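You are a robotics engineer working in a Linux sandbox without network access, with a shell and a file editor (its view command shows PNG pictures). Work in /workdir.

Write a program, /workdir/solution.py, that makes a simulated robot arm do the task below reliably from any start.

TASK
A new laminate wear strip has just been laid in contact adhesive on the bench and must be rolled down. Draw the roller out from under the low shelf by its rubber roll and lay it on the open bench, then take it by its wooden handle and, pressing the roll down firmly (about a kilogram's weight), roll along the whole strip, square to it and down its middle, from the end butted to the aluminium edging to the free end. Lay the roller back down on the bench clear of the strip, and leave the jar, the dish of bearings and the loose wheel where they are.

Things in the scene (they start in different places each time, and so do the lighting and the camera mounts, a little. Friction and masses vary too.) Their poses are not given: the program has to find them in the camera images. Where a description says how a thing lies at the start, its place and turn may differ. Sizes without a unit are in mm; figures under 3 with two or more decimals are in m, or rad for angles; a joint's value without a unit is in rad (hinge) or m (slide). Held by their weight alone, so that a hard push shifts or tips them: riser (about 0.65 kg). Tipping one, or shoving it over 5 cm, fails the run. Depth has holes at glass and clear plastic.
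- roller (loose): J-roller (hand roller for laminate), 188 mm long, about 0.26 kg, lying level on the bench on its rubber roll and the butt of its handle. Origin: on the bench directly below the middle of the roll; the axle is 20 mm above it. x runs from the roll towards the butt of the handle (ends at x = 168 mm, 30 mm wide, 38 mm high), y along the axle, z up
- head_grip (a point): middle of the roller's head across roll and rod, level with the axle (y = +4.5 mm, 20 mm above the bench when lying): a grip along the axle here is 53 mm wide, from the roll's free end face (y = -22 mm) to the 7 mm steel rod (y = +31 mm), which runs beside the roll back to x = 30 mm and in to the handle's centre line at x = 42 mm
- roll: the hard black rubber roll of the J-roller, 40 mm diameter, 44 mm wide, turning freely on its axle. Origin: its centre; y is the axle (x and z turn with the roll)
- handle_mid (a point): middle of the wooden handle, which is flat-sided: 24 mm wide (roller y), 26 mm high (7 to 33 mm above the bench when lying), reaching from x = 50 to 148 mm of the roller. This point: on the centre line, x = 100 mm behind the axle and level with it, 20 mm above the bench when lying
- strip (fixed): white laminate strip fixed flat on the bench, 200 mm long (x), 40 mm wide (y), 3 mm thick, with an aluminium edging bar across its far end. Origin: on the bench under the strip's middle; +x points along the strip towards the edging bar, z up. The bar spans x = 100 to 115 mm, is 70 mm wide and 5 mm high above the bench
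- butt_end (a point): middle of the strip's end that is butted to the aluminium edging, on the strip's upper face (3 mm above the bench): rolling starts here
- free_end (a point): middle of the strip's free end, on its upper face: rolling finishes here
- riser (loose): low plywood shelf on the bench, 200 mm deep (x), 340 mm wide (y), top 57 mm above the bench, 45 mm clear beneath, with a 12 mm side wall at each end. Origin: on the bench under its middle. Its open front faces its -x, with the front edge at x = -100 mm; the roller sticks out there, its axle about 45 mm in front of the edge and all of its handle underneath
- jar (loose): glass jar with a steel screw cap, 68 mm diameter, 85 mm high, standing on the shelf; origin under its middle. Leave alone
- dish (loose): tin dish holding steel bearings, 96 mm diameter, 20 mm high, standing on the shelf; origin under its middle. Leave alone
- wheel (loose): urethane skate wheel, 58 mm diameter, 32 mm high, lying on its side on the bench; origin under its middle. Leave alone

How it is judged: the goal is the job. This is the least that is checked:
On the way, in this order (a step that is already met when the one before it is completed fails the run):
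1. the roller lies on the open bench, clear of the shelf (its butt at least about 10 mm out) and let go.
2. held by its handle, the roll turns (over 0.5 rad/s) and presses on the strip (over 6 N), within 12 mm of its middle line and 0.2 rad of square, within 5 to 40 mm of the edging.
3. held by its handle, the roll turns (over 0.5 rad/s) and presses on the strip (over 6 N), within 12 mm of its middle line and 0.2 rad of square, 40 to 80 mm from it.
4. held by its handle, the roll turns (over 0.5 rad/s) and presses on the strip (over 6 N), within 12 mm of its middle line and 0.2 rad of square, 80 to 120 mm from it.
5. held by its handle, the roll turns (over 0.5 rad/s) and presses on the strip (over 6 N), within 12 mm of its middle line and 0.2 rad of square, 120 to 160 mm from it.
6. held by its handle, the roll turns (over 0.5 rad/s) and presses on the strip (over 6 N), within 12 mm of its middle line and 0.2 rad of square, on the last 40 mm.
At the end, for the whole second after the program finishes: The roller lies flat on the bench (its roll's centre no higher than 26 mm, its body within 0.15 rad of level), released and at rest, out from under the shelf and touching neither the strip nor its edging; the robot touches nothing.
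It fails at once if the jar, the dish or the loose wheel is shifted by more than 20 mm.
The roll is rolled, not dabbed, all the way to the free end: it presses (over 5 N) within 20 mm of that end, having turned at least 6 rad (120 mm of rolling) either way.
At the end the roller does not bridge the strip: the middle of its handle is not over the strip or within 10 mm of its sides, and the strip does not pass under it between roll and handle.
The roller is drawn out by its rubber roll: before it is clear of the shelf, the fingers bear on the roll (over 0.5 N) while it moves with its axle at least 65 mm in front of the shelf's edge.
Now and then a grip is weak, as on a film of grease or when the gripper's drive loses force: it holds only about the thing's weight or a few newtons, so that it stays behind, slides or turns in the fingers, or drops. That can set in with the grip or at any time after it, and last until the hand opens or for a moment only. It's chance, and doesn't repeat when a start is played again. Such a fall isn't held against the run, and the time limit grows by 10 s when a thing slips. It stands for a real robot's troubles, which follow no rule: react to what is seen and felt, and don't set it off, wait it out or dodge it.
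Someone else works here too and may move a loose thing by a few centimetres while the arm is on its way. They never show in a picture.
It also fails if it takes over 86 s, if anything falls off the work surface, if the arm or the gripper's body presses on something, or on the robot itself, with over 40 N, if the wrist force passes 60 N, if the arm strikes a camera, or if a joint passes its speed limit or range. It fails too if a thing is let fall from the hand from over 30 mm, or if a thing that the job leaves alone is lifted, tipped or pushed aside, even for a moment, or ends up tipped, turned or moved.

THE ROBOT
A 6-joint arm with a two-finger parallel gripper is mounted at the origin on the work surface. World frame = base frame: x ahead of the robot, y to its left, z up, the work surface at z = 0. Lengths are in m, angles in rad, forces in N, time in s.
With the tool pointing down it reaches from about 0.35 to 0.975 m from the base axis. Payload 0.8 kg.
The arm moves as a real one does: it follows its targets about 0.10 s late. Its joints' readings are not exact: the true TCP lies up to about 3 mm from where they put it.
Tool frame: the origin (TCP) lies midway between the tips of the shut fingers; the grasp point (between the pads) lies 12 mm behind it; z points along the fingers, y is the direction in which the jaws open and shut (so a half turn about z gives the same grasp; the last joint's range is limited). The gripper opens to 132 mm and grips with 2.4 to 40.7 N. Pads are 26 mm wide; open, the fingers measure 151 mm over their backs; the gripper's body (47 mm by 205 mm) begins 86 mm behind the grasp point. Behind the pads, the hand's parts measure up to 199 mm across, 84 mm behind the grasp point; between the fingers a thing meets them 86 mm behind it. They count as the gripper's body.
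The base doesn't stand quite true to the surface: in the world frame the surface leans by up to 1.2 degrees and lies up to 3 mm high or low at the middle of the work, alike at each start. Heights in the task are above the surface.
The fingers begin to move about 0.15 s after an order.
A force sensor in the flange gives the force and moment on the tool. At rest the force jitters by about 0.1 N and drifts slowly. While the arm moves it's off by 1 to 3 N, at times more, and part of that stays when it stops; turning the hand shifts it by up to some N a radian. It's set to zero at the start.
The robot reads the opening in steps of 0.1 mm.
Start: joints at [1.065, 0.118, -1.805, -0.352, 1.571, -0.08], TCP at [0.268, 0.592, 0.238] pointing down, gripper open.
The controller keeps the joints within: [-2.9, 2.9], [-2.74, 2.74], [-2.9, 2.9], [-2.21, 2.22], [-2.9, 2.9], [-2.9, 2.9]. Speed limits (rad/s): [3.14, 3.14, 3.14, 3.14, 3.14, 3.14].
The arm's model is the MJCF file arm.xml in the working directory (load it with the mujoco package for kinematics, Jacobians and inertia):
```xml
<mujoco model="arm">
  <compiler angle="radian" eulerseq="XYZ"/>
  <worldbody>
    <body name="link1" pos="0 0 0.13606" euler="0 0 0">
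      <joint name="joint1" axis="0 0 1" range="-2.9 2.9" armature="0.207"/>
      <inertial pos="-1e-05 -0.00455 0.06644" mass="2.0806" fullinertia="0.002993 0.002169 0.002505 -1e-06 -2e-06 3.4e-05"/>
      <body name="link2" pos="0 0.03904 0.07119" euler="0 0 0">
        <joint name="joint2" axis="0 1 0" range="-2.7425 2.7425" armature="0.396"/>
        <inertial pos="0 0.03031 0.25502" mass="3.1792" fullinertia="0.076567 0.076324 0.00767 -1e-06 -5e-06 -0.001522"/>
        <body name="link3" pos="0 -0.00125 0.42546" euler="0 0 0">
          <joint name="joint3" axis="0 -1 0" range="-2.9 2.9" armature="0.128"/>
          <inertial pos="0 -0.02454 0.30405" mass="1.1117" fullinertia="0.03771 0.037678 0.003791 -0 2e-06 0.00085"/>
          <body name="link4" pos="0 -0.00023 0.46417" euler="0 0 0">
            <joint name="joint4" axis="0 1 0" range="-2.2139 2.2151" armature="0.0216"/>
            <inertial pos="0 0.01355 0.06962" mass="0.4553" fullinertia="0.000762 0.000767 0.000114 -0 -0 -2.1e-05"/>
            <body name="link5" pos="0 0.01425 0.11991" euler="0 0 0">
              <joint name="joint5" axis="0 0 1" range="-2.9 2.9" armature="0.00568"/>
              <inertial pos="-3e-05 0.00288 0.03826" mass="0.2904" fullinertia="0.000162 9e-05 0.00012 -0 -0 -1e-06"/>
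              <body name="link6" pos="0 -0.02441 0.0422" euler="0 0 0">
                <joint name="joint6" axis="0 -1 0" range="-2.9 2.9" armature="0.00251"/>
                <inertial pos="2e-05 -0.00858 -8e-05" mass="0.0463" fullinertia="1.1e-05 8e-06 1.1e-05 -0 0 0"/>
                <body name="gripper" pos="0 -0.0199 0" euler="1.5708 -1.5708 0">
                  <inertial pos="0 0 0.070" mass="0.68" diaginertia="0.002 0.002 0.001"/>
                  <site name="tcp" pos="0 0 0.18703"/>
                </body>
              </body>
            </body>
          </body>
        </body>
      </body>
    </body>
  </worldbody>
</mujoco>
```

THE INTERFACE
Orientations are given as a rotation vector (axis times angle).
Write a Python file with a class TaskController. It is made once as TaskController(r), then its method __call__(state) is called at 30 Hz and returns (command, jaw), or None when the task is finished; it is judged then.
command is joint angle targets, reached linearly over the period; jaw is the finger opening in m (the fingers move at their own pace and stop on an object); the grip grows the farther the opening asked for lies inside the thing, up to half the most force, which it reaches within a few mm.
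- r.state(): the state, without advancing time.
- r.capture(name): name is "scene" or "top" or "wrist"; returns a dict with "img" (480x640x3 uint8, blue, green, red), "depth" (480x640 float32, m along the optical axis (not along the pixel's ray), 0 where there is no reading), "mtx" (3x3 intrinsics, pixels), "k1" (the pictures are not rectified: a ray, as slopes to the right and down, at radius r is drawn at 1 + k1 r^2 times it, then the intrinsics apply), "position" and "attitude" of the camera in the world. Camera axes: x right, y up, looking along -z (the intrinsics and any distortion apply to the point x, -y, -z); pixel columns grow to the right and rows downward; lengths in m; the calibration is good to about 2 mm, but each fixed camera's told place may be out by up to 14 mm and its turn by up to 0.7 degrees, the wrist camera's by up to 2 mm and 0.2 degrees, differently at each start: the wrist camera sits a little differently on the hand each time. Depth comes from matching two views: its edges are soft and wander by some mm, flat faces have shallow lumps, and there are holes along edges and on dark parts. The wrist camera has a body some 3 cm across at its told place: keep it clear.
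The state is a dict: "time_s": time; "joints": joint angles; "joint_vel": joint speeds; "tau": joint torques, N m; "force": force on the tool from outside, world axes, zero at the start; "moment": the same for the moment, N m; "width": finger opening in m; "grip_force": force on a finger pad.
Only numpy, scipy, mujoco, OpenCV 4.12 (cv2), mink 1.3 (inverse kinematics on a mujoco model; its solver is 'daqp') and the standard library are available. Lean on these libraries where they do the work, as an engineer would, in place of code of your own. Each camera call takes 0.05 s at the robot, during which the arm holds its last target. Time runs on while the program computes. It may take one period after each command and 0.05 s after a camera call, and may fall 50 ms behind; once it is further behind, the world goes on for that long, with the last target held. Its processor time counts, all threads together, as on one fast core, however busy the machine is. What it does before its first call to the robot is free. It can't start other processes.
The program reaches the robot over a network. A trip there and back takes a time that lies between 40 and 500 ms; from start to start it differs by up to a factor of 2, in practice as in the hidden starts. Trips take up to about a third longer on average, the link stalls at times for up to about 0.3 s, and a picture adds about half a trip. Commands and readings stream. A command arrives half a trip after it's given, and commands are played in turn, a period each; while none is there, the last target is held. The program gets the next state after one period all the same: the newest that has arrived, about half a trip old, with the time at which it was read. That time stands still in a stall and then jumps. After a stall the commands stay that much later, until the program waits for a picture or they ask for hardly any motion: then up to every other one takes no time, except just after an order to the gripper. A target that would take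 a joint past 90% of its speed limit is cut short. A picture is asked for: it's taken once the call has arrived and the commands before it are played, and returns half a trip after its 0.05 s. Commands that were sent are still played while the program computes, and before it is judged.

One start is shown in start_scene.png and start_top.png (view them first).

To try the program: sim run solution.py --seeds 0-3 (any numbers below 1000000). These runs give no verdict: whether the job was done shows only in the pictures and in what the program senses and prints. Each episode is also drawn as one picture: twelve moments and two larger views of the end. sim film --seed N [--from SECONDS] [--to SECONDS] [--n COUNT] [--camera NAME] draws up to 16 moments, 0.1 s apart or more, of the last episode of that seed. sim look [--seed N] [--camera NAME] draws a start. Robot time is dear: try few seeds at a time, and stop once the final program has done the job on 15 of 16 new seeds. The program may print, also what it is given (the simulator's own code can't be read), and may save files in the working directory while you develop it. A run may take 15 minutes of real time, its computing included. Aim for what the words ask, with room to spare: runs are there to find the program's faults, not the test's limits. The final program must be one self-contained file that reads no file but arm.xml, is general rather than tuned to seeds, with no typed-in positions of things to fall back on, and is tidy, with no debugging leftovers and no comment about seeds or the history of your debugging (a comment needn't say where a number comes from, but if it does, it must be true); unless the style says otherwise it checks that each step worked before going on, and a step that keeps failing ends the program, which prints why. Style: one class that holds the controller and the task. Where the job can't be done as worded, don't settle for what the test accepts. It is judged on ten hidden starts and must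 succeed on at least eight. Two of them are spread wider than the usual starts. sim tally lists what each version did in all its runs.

View /workdir/start_scene.png

View /workdir/start_top.png

```bash
cd /workdir; ls -la; sim --help; sim run --help; sim look --help; sim film --help; nproc; python -V
```

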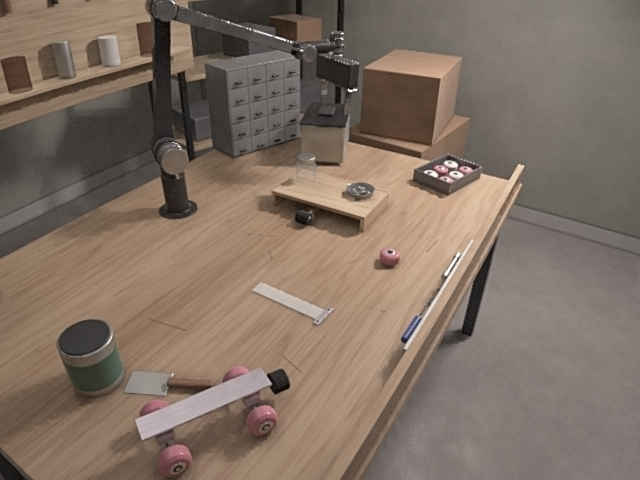

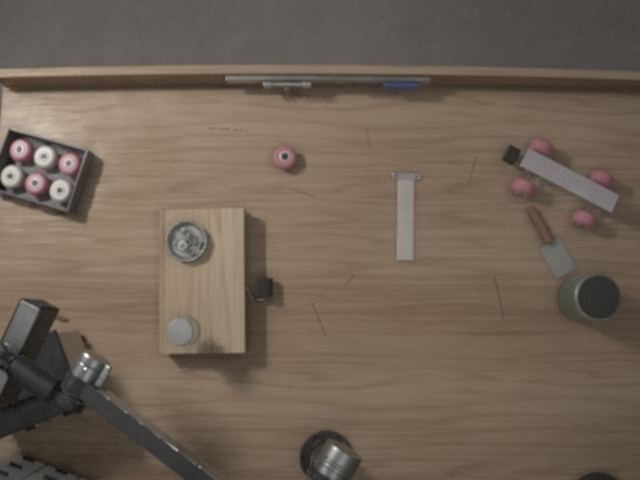

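```text
total 792
drwxr-xr-x  3 agent agent   4096 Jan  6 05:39 .
drwxr-xr-x 23 root  root    4096 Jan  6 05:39 ..
-rw-r--r--  1 agent agent   2073 Jan  1  1970 arm.xml
drwxr-xr-x  2 agent agent   4096 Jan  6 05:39 pics
-rw-r--r--  1 agent agent 420059 Jan  1  1970 start_scene.png
-rw-r--r--  1 agent agent 372333 Jan  1  1970 start_top.png
usage: sim [-h] {run,look,film,tally} ...

positional arguments:
  {run,look,film,tally}

options:
  -h, --help            show this help message and exit
usage: sim run [-h] [--seeds SEEDS] [--film] program

positional arguments:
  program

options:
  -h, --help     show this help message and exit
  --seeds SEEDS
  --film
usage: sim look [-h] [--seed SEED] [--camera CAMERA]

options:
  -h, --help       show this help message and exit
  --seed SEED
  --camera CAMERA
usage: sim film [-h] [--seed SEED] [--from START] [--to STOP] [--n N]
                [--camera CAMERA]

options:
  -h, --help       show this help message and exit
  --seed SEED
  --from START
  --to STOP
  --n N
  --camera CAMERA
4
Python 3.13.15
```

```bash
cd /workdir; for s in 1 2 3 4 5 6 7 8 9; do sim look --seed $s --camera top; done; sim look --seed 1 --camera wrist; ls pics; sim tally
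```

```text
picture: /workdir/pics/look_1.png
picture: /workdir/pics/look_2.png
picture: /workdir/pics/look_3.png
picture: /workdir/pics/look_4.png
picture: /workdir/pics/look_5.png
picture: /workdir/pics/look_6.png
picture: /workdir/pics/look_7.png
picture: /workdir/pics/look_8.png
picture: /workdir/pics/look_9.png
picture: /workdir/pics/look_10.png
look_1.png
look_10.png
look_2.png
look_3.png
look_4.png
look_5.png
look_6.png
look_7.png
look_8.png
look_9.png
no runs yet
```

```bash
cd /workdir; python -c "
import cv2,numpy as np
im=[cv2.imread(f'pics/look_{i}.png') for i in range(1,10)]
print(im[0].shape)
cv2.imwrite('m.png',np.vstack([np.hstack(im[i*3:i*3+3]) for i in range(3)]))"
```

View /workdir/m.png

View /workdir/pics/look_10.png

```text
(480, 640, 3)
```

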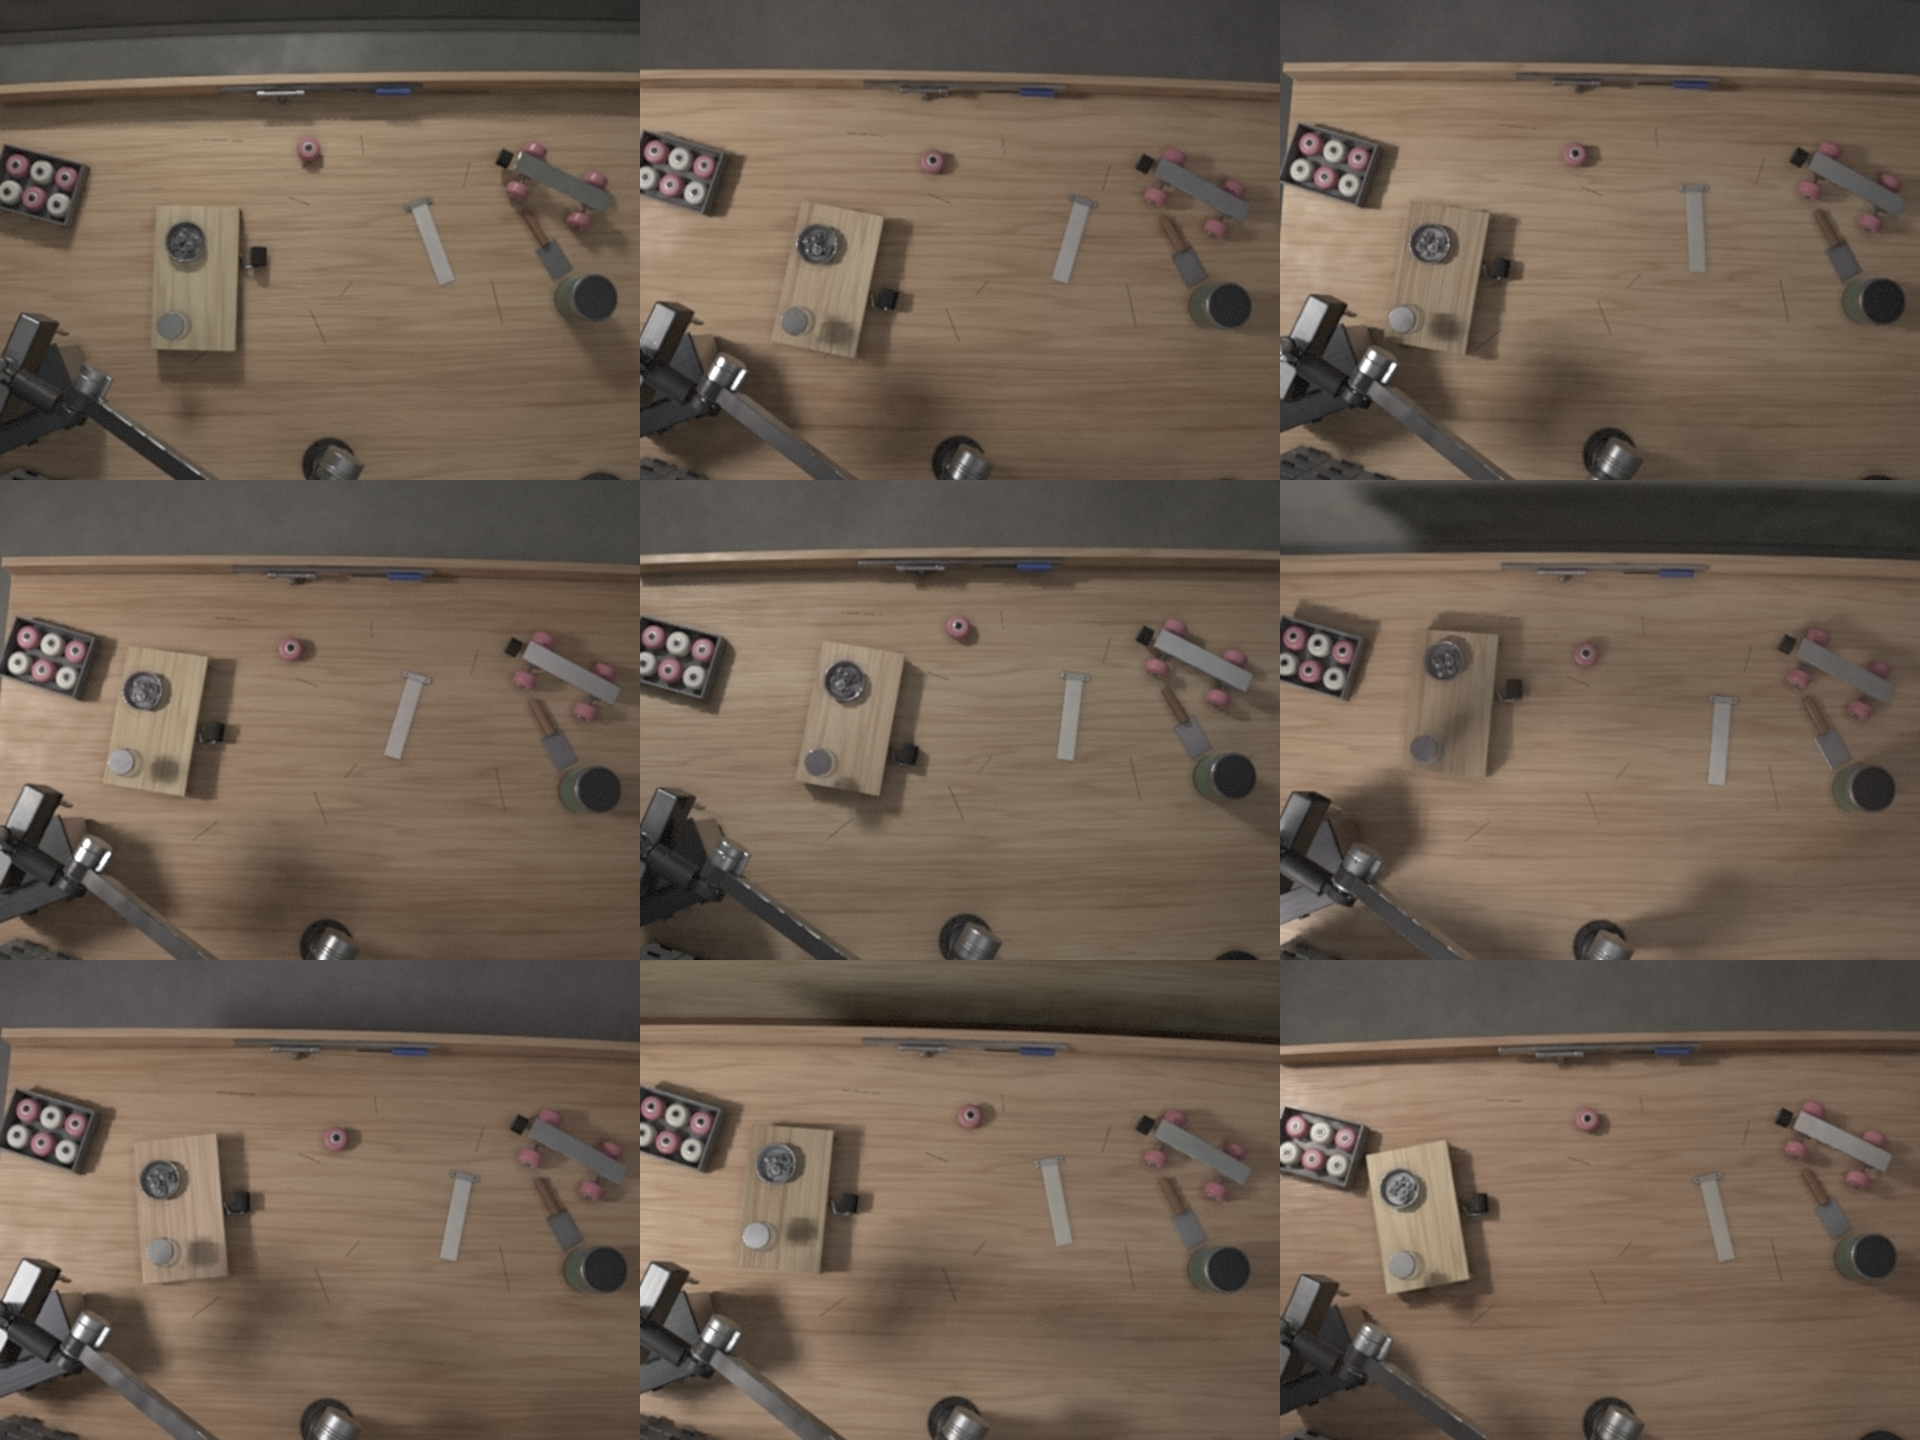

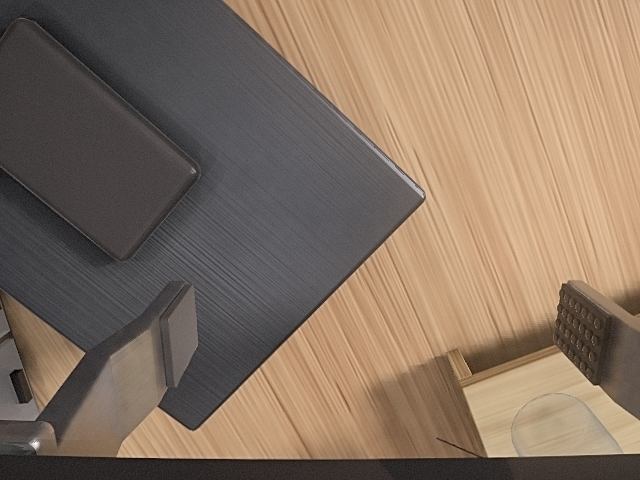

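```bash
cd /workdir; mkdir -p data; cat > grab.py <<'E'
import pickle, os, numpy as np
class TaskController:
    def __init__(s,r):
        s.r=r; s.n=0
    def __call__(s,st):
        d={'st':st}
        for c in ('top','scene','wrist'):
            d[c]=s.r.capture(c); print(c,s.r.state()['time_s'],d[c]['position'],d[c]['attitude'],d[c]['mtx'].ravel(),d[c]['k1'])
        print(st)
        n=len([f for f in os.listdir('data') if f.startswith('start')])
        pickle.dump(d,open('data/start_%d.pkl'%int(abs(d['top']['position'][0]*1e7)%1e5),'wb'))
        return None
E
time sim run grab.py --seeds 1-9; ls data
```

```text
seed 1: ran (1.74 s)
  peaks (forces smoothed over 0.04 s; joint_speed as a share of its limit): {'wrist_N': 0.59, 'joint_speed': 0.01}
  printed:
    top 0.1083 [0.34599354 0.03088753 1.60507485] [ 0.09375151 -0.09121625 -1.58876833] [659.07124671   0.         320.36803023   0.         659.07124671
     237.59058331   0.           0.           1.        ] -0.12439346443064722
    scene 0.2583 [ 1.11892543 -0.9630443   0.77024791] [0.99101348 0.27122727 0.49427238] [481.87325999   0.         312.95326245   0.         481.87325999
     235.19112785   0.           0.           1.        ] -0.11228259579006993
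    wrist 0.4167 [0.27984059 0.66936635 0.39524189] [-0.28157083  0.06466349 -0.42204066] [493.32605639   0.         324.62737389   0.         493.32605639
     233.56430562   0.           0.           1.        ] -0.052446021565418166
    {'time_s': 0.0, 'joints': array([ 1.06652924,  0.12559241, -1.80561649, -0.33697263,  1.57284292,
           -0.08002353]), 'joint_vel': array([-0.00056652, -0.0095294 ,  0.02907734, -0.03943547,  0.00436508,
           -0.00057054]), 'tau': array([  0.01969068, -11.91882282,  14.25724427,  -1.80341194,
             0.04610189,   0.04685529]), 'force': array([0., 0., 0.]), 'moment': array([0.00894612, 0.00596374, 0.003371  ]), 'grip_force': 0.0, 'width': 0.13231199999999999}
seed 2: ran (1.77 s)
  peaks (forces smoothed over 0.04 s; joint_speed as a share of its limit): {'wrist_N': 0.59, 'joint_speed': 0.01}
  printed:
    top 0.2167 [0.3644988  0.04411224 1.61915178] [ 0.07391283 -0.11151642 -1.55392034] [659.07124671   0.         320.36803023   0.         659.07124671
     237.59058331   0.           0.           1.        ] -0.12439346443064722
    scene 0.3417 [ 1.12952101 -0.93120486  0.79386137] [0.95581239 0.29155355 0.48661237] [481.87325999   0.         312.95326245   0.         481.87325999
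     235.19112785   0.           0.           1.        ] -0.11228259579006993
    wrist 0.4417 [0.27981524 0.66930187 0.39492488] [-0.28218914  0.0648997  -0.422043  ] [493.32605639   0.         324.62737389   0.         493.32605639
     233.56430562   0.           0.           1.        ] -0.052446021565418166
    {'time_s': 0.0, 'joints': array([ 1.06653281,  0.1255925 , -1.80561478, -0.33697023,  1.57284003,
           -0.0800214 ]), 'joint_vel': array([-0.00072461, -0.01032091,  0.03096607, -0.03892531,  0.00375081,
           -0.00260887]), 'tau': array([ 8.96504490e-03, -1.19631554e+01,  1.42303868e+01, -1.81188351e+00,
           -4.91069579e-03, -3.62076455e-02]), 'force': array([0., 0., 0.]), 'moment': array([-0.00013733,  0.00129968,  0.00098008]), 'grip_force': 0.0, 'width': 0.13231199999999999}
seed 3: ran (1.68 s)
  peaks (forces smoothed over 0.04 s; joint_speed as a share of its limit): {'wrist_N': 0.59, 'joint_speed': 0.01}
  printed:
    top 0.1 [0.37659433 0.02780699 1.61843051] [ 0.06715831 -0.07571856 -1.54567091] [659.07124671   0.         320.36803023   0.         659.07124671
     237.59058331   0.           0.           1.        ] -0.12439346443064722
    scene 0.225 [ 1.13135631 -0.9448261   0.79579893] [0.95122147 0.28141186 0.50209674] [481.87325999   0.         312.95326245   0.         481.87325999
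     235.19112785   0.           0.           1.        ] -0.11228259579006993
    wrist 0.3583 [0.27994931 0.6695571  0.39622807] [-0.27953166  0.06414787 -0.42211658] [493.32605639   0.         324.62737389   0.         493.32605639
     233.56430562   0.           0.           1.        ] -0.052446021565418166
    {'time_s': 0.0, 'joints': array([ 1.06653023,  0.12559202, -1.80561743, -0.33697053,  1.5728465 ,
           -0.08002493]), 'joint_vel': array([-0.00093338, -0.00911947,  0.03029864, -0.03867296,  0.00273221,
           -0.00231116]), 'tau': array([-3.31288732e-02, -1.20376386e+01,  1.42190564e+01, -1.75545925e+00,
            1.88222298e-02, -7.19195544e-03]), 'force': array([0., 0., 0.]), 'moment': array([-0.00704278,  0.00110309,  0.00536889]), 'grip_force': 0.0, 'width': 0.13231199999999999}
seed 4: ran (1.72 s)
  peaks (forces smoothed over 0.04 s; joint_speed as a share of its limit): {'wrist_N': 0.59, 'joint_speed': 0.01}
  printed:
    top 0.125 [0.34868988 0.01662269 1.60505118] [ 0.09738364 -0.08924863 -1.56240851] [659.07124671   0.         320.36803023   0.         659.07124671
     237.59058331   0.           0.           1.        ] -0.12439346443064722
    scene 0.2583 [ 1.12810125 -0.92212486  0.80215004] [0.96928875 0.30086593 0.50363653] [481.87325999   0.         312.95326245   0.         481.87325999
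     235.19112785   0.           0.           1.        ] -0.11228259579006993
    wrist 0.3917 [0.27986605 0.66941281 0.39547239] [-0.28110812  0.06451283 -0.42205043] [493.32605639   0.         324.62737389   0.         493.32605639
     233.56430562   0.           0.           1.        ] -0.052446021565418166
    {'time_s': 0.0, 'joints': array([ 1.06652986,  0.12559252, -1.80561553, -0.3369684 ,  1.57284348,
           -0.08002511]), 'joint_vel': array([-0.00046234, -0.00945268,  0.02979931, -0.03994859,  0.00239753,
           -0.00137514]), 'tau': array([ 1.94055737e-04, -1.20021777e+01,  1.42188311e+01, -1.79193905e+00,
           -4.98887321e-02, -2.75012804e-02]), 'force': array([0., 0., 0.]), 'moment': array([ 0.00124934, -0.00233667,  0.01093448]), 'grip_force': 0.0, 'width': 0.13231199999999999}
seed 5: ran (1.92 s)
  peaks (forces smoothed over 0.04 s; joint_speed as a share of its limit): {'wrist_N': 0.59, 'joint_speed': 0.01}
  printed:
    top 0.1 [0.36005576 0.04005141 1.59486631] [ 0.06963847 -0.10151238 -1.58945501] [659.07124671   0.         320.36803023   0.         659.07124671
     237.59058331   0.           0.           1.        ] -0.12439346443064722
    scene 0.4583 [ 1.12294672 -0.95092321  0.79873112] [0.97024303 0.26749418 0.50546384] [481.87325999   0.         312.95326245   0.         481.87325999
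     235.19112785   0.           0.           1.        ] -0.11228259579006993
    wrist 0.5917 [0.27987915 0.66943212 0.39559834] [-0.28082538  0.06453968 -0.42207588] [493.32605639   0.         324.62737389   0.         493.32605639
     233.56430562   0.           0.           1.        ] -0.052446021565418166
    {'time_s': 0.0, 'joints': array([ 1.06653043,  0.12558971, -1.80561622, -0.33697458,  1.57284398,
           -0.08002844]), 'joint_vel': array([ 2.06913564e-05, -8.41494320e-03,  2.95418479e-02, -4.05142084e-02,
            3.37336670e-03, -1.69663078e-03]), 'tau': array([ 5.16879962e-03, -1.20943550e+01,  1.41684565e+01, -1.76875838e+00,
           -6.33872278e-02,  2.34351318e-02]), 'force': array([0., 0., 0.]), 'moment': array([-0.01052324, -0.00370114, -0.00089778]), 'grip_force': 0.0, 'width': 0.13231199999999999}
seed 6: ran (1.73 s)
  peaks (forces smoothed over 0.04 s; joint_speed as a share of its limit): {'wrist_N': 0.59, 'joint_speed': 0.01}
  printed:
    top 0.1167 [0.38372102 0.01610548 1.60305421] [ 0.06897407 -0.09019332 -1.5527199 ] [659.07124671   0.         320.36803023   0.         659.07124671
     237.59058331   0.           0.           1.        ] -0.12439346443064722
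    scene 0.275 [ 1.11638214 -0.94277706  0.8075645 ] [0.9664729  0.27157482 0.5020295 ] [481.87325999   0.         312.95326245   0.         481.87325999
     235.19112785   0.           0.           1.        ] -0.11228259579006993
    wrist 0.4 [0.27984053 0.66936637 0.39524198] [-0.28157083  0.06466349 -0.42204066] [493.32605639   0.         324.62737389   0.         493.32605639
     233.56430562   0.           0.           1.        ] -0.052446021565418166
    {'time_s': 0.0, 'joints': array([ 1.06652634,  0.12558927, -1.80561631, -0.33697167,  1.57283915,
           -0.08002186]), 'joint_vel': array([-0.00100912, -0.00865988,  0.0302533 , -0.04004869,  0.00257651,
           -0.00128056]), 'tau': array([ -0.01544501, -12.00748594,  14.22705925,  -1.74480779,
             0.04322196,   0.02250962]), 'force': array([0., 0., 0.]), 'moment': array([ 0.00130158, -0.00704232,  0.00485594]), 'grip_force': 0.0, 'width': 0.13231199999999999}
seed 7: ran (1.77 s)
  peaks (forces smoothed over 0.04 s; joint_speed as a share of its limit): {'wrist_N': 0.59, 'joint_speed': 0.01}
  printed:
    top 0.1083 [0.34071719 0.01713929 1.5912778 ] [ 0.10315549 -0.09688585 -1.53528263] [659.07124671   0.         320.36803023   0.         659.07124671
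     237.59058331   0.           0.           1.        ] -0.12439346443064722
    scene 0.275 [ 1.10478797 -0.95453014  0.77222148] [0.97450229 0.28816486 0.44999301] [481.87325999   0.         312.95326245   0.         481.87325999
     235.19112785   0.           0.           1.        ] -0.11228259579006993
    wrist 0.45 [0.27979872 0.66927379 0.39478833] [-0.28247318  0.06504899 -0.42202122] [493.32605639   0.         324.62737389   0.         493.32605639
     233.56430562   0.           0.           1.        ] -0.052446021565418166
    {'time_s': 0.0, 'joints': array([ 1.06652732,  0.12559261, -1.80561688, -0.3369756 ,  1.5728435 ,
           -0.08002758]), 'joint_vel': array([-0.00082932, -0.00970499,  0.03022689, -0.03926854,  0.00403384,
           -0.0024095 ]), 'tau': array([-1.11186817e-03, -1.19507822e+01,  1.41862948e+01, -1.69684418e+00,
           -4.34475178e-02, -6.99220807e-02]), 'force': array([0., 0., 0.]), 'moment': array([ 0.00829884, -0.00289263, -0.00766236]), 'grip_force': 0.0, 'width': 0.13231199999999999}
seed 8: ran (1.66 s)
  peaks (forces smoothed over 0.04 s; joint_speed as a share of its limit): {'wrist_N': 0.59, 'joint_speed': 0.01}
  printed:
    top 0.1 [0.38193454 0.03294034 1.60748421] [ 0.05653874 -0.09960669 -1.54751801] [659.07124671   0.         320.36803023   0.         659.07124671
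     237.59058331   0.           0.           1.        ] -0.12439346443064722
    scene 0.2167 [ 1.1505858  -0.93995629  0.77127433] [0.9741435  0.30153922 0.51083914] [481.87325999   0.         312.95326245   0.         481.87325999
     235.19112785   0.           0.           1.        ] -0.11228259579006993
    wrist 0.3417 [0.28000527 0.66964886 0.39673012] [-0.27853442  0.06383523 -0.42214996] [493.32605639   0.         324.62737389   0.         493.32605639
     233.56430562   0.           0.           1.        ] -0.052446021565418166
    {'time_s': 0.0, 'joints': array([ 1.0665294 ,  0.12559079, -1.80562105, -0.33696874,  1.57284532,
           -0.08002103]), 'joint_vel': array([-0.00076196, -0.00934217,  0.03022006, -0.03936547,  0.00300813,
           -0.00136742]), 'tau': array([-8.67117583e-03, -1.20479315e+01,  1.41444395e+01, -1.69837183e+00,
           -5.61177772e-02, -1.76572626e-02]), 'force': array([0., 0., 0.]), 'moment': array([-0.00788907,  0.00276292,  0.00167529]), 'grip_force': 0.0, 'width': 0.13231199999999999}
seed 9: ran (1.67 s)
  peaks (forces smoothed over 0.04 s; joint_speed as a share of its limit): {'wrist_N': 0.59, 'joint_speed': 0.01}
  printed:
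    top 0.1 [0.3656161  0.0321037  1.61361551] [ 0.08735544 -0.10305169 -1.59833028] [659.07124671   0.         320.36803023   0.         659.07124671
     237.59058331   0.           0.           1.        ] -0.12439346443064722
    scene 0.2167 [ 1.11538763 -0.93249471  0.78501766] [0.98898978 0.27111077 0.49318996] [481.87325999   0.         312.95326245   0.         481.87325999
     235.19112785   0.           0.           1.        ] -0.11228259579006993
    wrist 0.3333 [0.28000711 0.66964807 0.39672697] [-0.27853442  0.06383523 -0.42214996] [493.32605639   0.         324.62737389   0.         493.32605639
     233.56430562   0.           0.           1.        ] -0.052446021565418166
    {'time_s': 0.0, 'joints': array([ 1.0665326 ,  0.12558867, -1.80561209, -0.33696549,  1.57283928,
           -0.08002317]), 'joint_vel': array([-0.00122934, -0.01015409,  0.0297865 , -0.03946239,  0.00319937,
           -0.00228273]), 'tau': array([ -0.03294816, -11.97470713,  14.23225935,  -1.83709594,
            -0.05432782,   0.0659607 ]), 'force': array([0., 0., 0.]), 'moment': array([ 0.00170612, -0.00422781, -0.00400038]), 'grip_force': 0.0, 'width': 0.13231199999999999}
9 run
start_19345.pkl
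start_37210.pkl
start_44988.pkl
start_557.pkl
start_56161.pkl
start_59935.pkl
start_65943.pkl
start_7171.pkl
start_86898.pkl

real	0m11.543s
user	0m0.029s
sys	0m0.007s
```

```bash
cd /workdir; cat > lib.py <<'E'
import numpy as np,cv2,pickle,glob,mujoco
from scipy.spatial.transform import Rotation as Ro
def cloud(c):
    u,v=np.meshgrid(np.arange(640.),np.arange(480.))
    p=cv2.undistortPoints(np.stack([u,v],-1).reshape(-1,1,2),c['mtx'],np.array([c['k1'],0,0,0.])).reshape(480,640,2)
    d=np.dstack([p[...,0],-p[...,1],-np.ones((480,640))])
    return (d*c['depth'][...,None])@Ro.from_rotvec(c['attitude']).as_matrix().T+c['position']
def hm(c,lo=-.01,hi=.07):
    P=cloud(c);z=P[...,2];im=cv2.applyColorMap(np.clip((z-lo)/(hi-lo)*255,0,255).astype('u1'),cv2.COLORMAP_TURBO);im[c['depth']==0]=0
    return im
m=mujoco.MjModel.from_xml_path('arm.xml');d=mujoco.MjData(m)
def fk(q):
    d.qpos[:]=q;mujoco.mj_kinematics(m,d);return d.site_xpos[0].copy(),d.site_xmat[0].reshape(3,3).copy()
E
python -c "
from lib import *
np.set_printoptions(precision=4,suppress=True)
D=[pickle.load(open(f,'rb')) for f in sorted(glob.glob('data/start*'))]
for x in D:
  p,R=fk(x['st']['joints']);c=x['wrist']
  print(p,R.T@(c['position']-p),(R.T@Ro.from_rotvec(c['attitude']).as_matrix()).ravel())
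print(R)
cv2.imwrite('m.png',np.vstack([np.hstack([hm(x['top'],-.02),hm(x['scene'],-.02),hm(x['wrist'],-.02,.3)]) for x in D[:2]]))
"
```

View /workdir/m.png

```text
[0.2655 0.5894 0.2306] [ 0.0753 -0.0205 -0.1679] [-0.0012  0.9663  0.2575  1.      0.0013  0.     -0.0003  0.2575 -0.9663]
[0.2655 0.5894 0.2306] [ 0.075  -0.0205 -0.1664] [-0.0012  0.9655  0.2605  1.      0.0012  0.0002 -0.0001  0.2605 -0.9655]
[0.2655 0.5894 0.2306] [ 0.0749 -0.0205 -0.166 ] [-0.0012  0.9653  0.2611  1.      0.0012  0.0003 -0.      0.2611 -0.9653]
[0.2655 0.5894 0.2306] [ 0.075  -0.0205 -0.1667] [-0.0012  0.9657  0.2598  1.      0.0012  0.0002 -0.0001  0.2598 -0.9657]
[0.2655 0.5894 0.2306] [ 0.0753 -0.0205 -0.1678] [-0.0012  0.9663  0.2575  1.      0.0013  0.     -0.0003  0.2575 -0.9663]
[0.2655 0.5894 0.2306] [ 0.075  -0.0205 -0.1664] [-0.0012  0.9655  0.2605  1.      0.0012  0.0002 -0.0001  0.2605 -0.9655]
[0.2655 0.5894 0.2306] [ 0.0752 -0.0205 -0.1673] [-0.0012  0.966   0.2585  1.      0.0012  0.0001 -0.0002  0.2585 -0.966 ]
[0.2655 0.5894 0.2306] [ 0.0749 -0.0205 -0.1659] [-0.0012  0.9652  0.2614  1.      0.0012  0.0004  0.      0.2614 -0.9652]
[0.2655 0.5894 0.2306] [ 0.075  -0.0205 -0.1666] [-0.0012  0.9656  0.26    1.      0.0012  0.0001 -0.0002  0.26   -0.9656]
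[[ 0.4115  0.9113 -0.0131]
 [ 0.9111 -0.4117 -0.0195]
 [-0.0232 -0.0039 -0.9997]]
```

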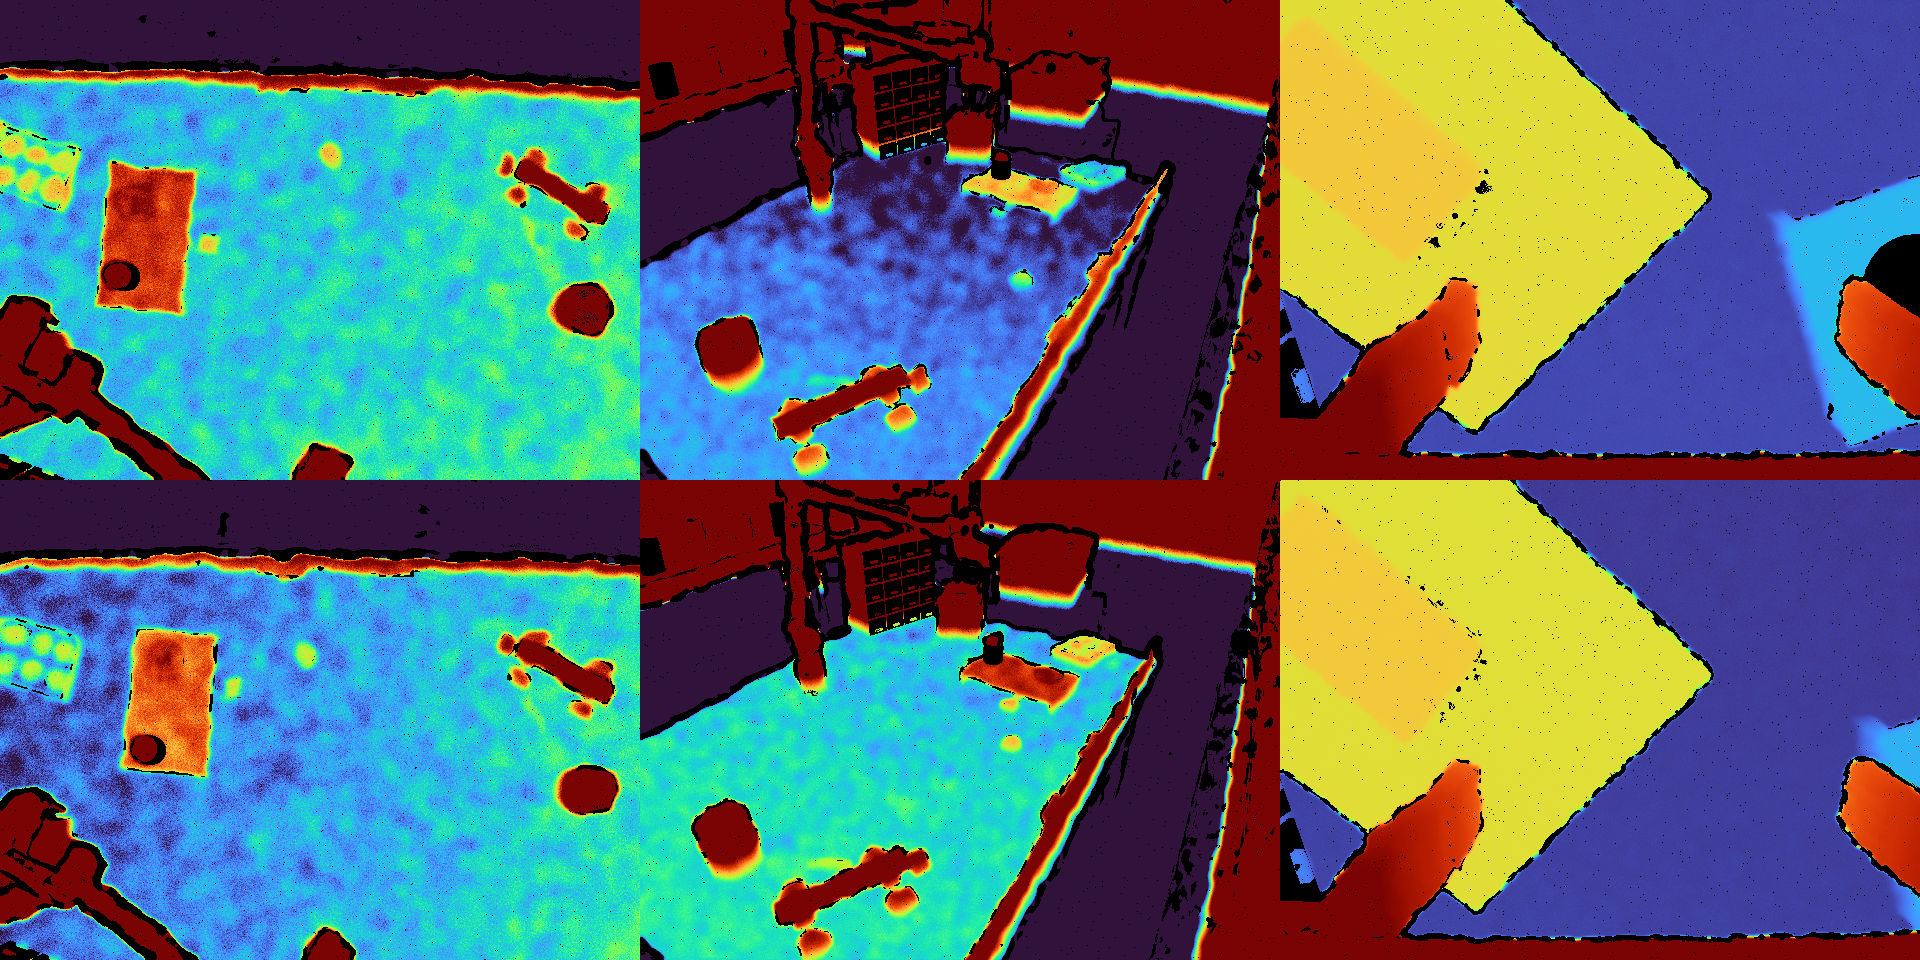

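```bash
cd /workdir; cat > t1.py <<'E'
from lib import *
np.set_printoptions(precision=4,suppress=True)
D=[pickle.load(open(f,'rb')) for f in sorted(glob.glob('data/start*'))]
out=[]
for x in D:
    c=x['top'];P=cloud(c);ok=(c['depth']>0)&(abs(P[...,2])<.04)&(np.hypot(P[...,0]-.5,P[...,1])<.5)
    Q=P[ok][::7];A=np.c_[Q[:,:2],np.ones(len(Q))];k=np.ones(len(Q),bool)
    for t in (.02,.01,.007,.007):
        pl=np.linalg.lstsq(A[k],Q[k,2],rcond=None)[0];k=abs(A@pl-Q[:,2])<t
    print(pl,(A@pl-Q[:,2])[k].std())
    im=cv2.GaussianBlur(c['img'],(0,0),1).astype('f4')
    s=(im[...,2]-im[...,0])/(im.sum(-1)/3+1)
    out.append(np.clip(s*400,0,255).astype('u1'))
cv2.imwrite('m.png',np.vstack([np.hstack(out[i*3:i*3+3]) for i in range(3)]))
E
python t1.py
```

View /workdir/m.png

```text
[-0.0039 -0.0068  0.0079] 0.0035571815468492646
[-0.0017 -0.0139 -0.0001] 0.003549470818021543
[ 0.0007 -0.0029  0.0047] 0.0035718135655062842
[-0.0043 -0.0078 -0.0024] 0.003508550677438511
[-0.0022 -0.008   0.0029] 0.0036041372396126052
[-0.0073  0.0029 -0.0087] 0.0035913174475914853
[-0.0048 -0.0148  0.008 ] 0.0035299999105484433
[ 0.005  -0.0073  0.0042] 0.0035180767314795295
[-0.0082 -0.006  -0.0009] 0.0035393926536690617
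```

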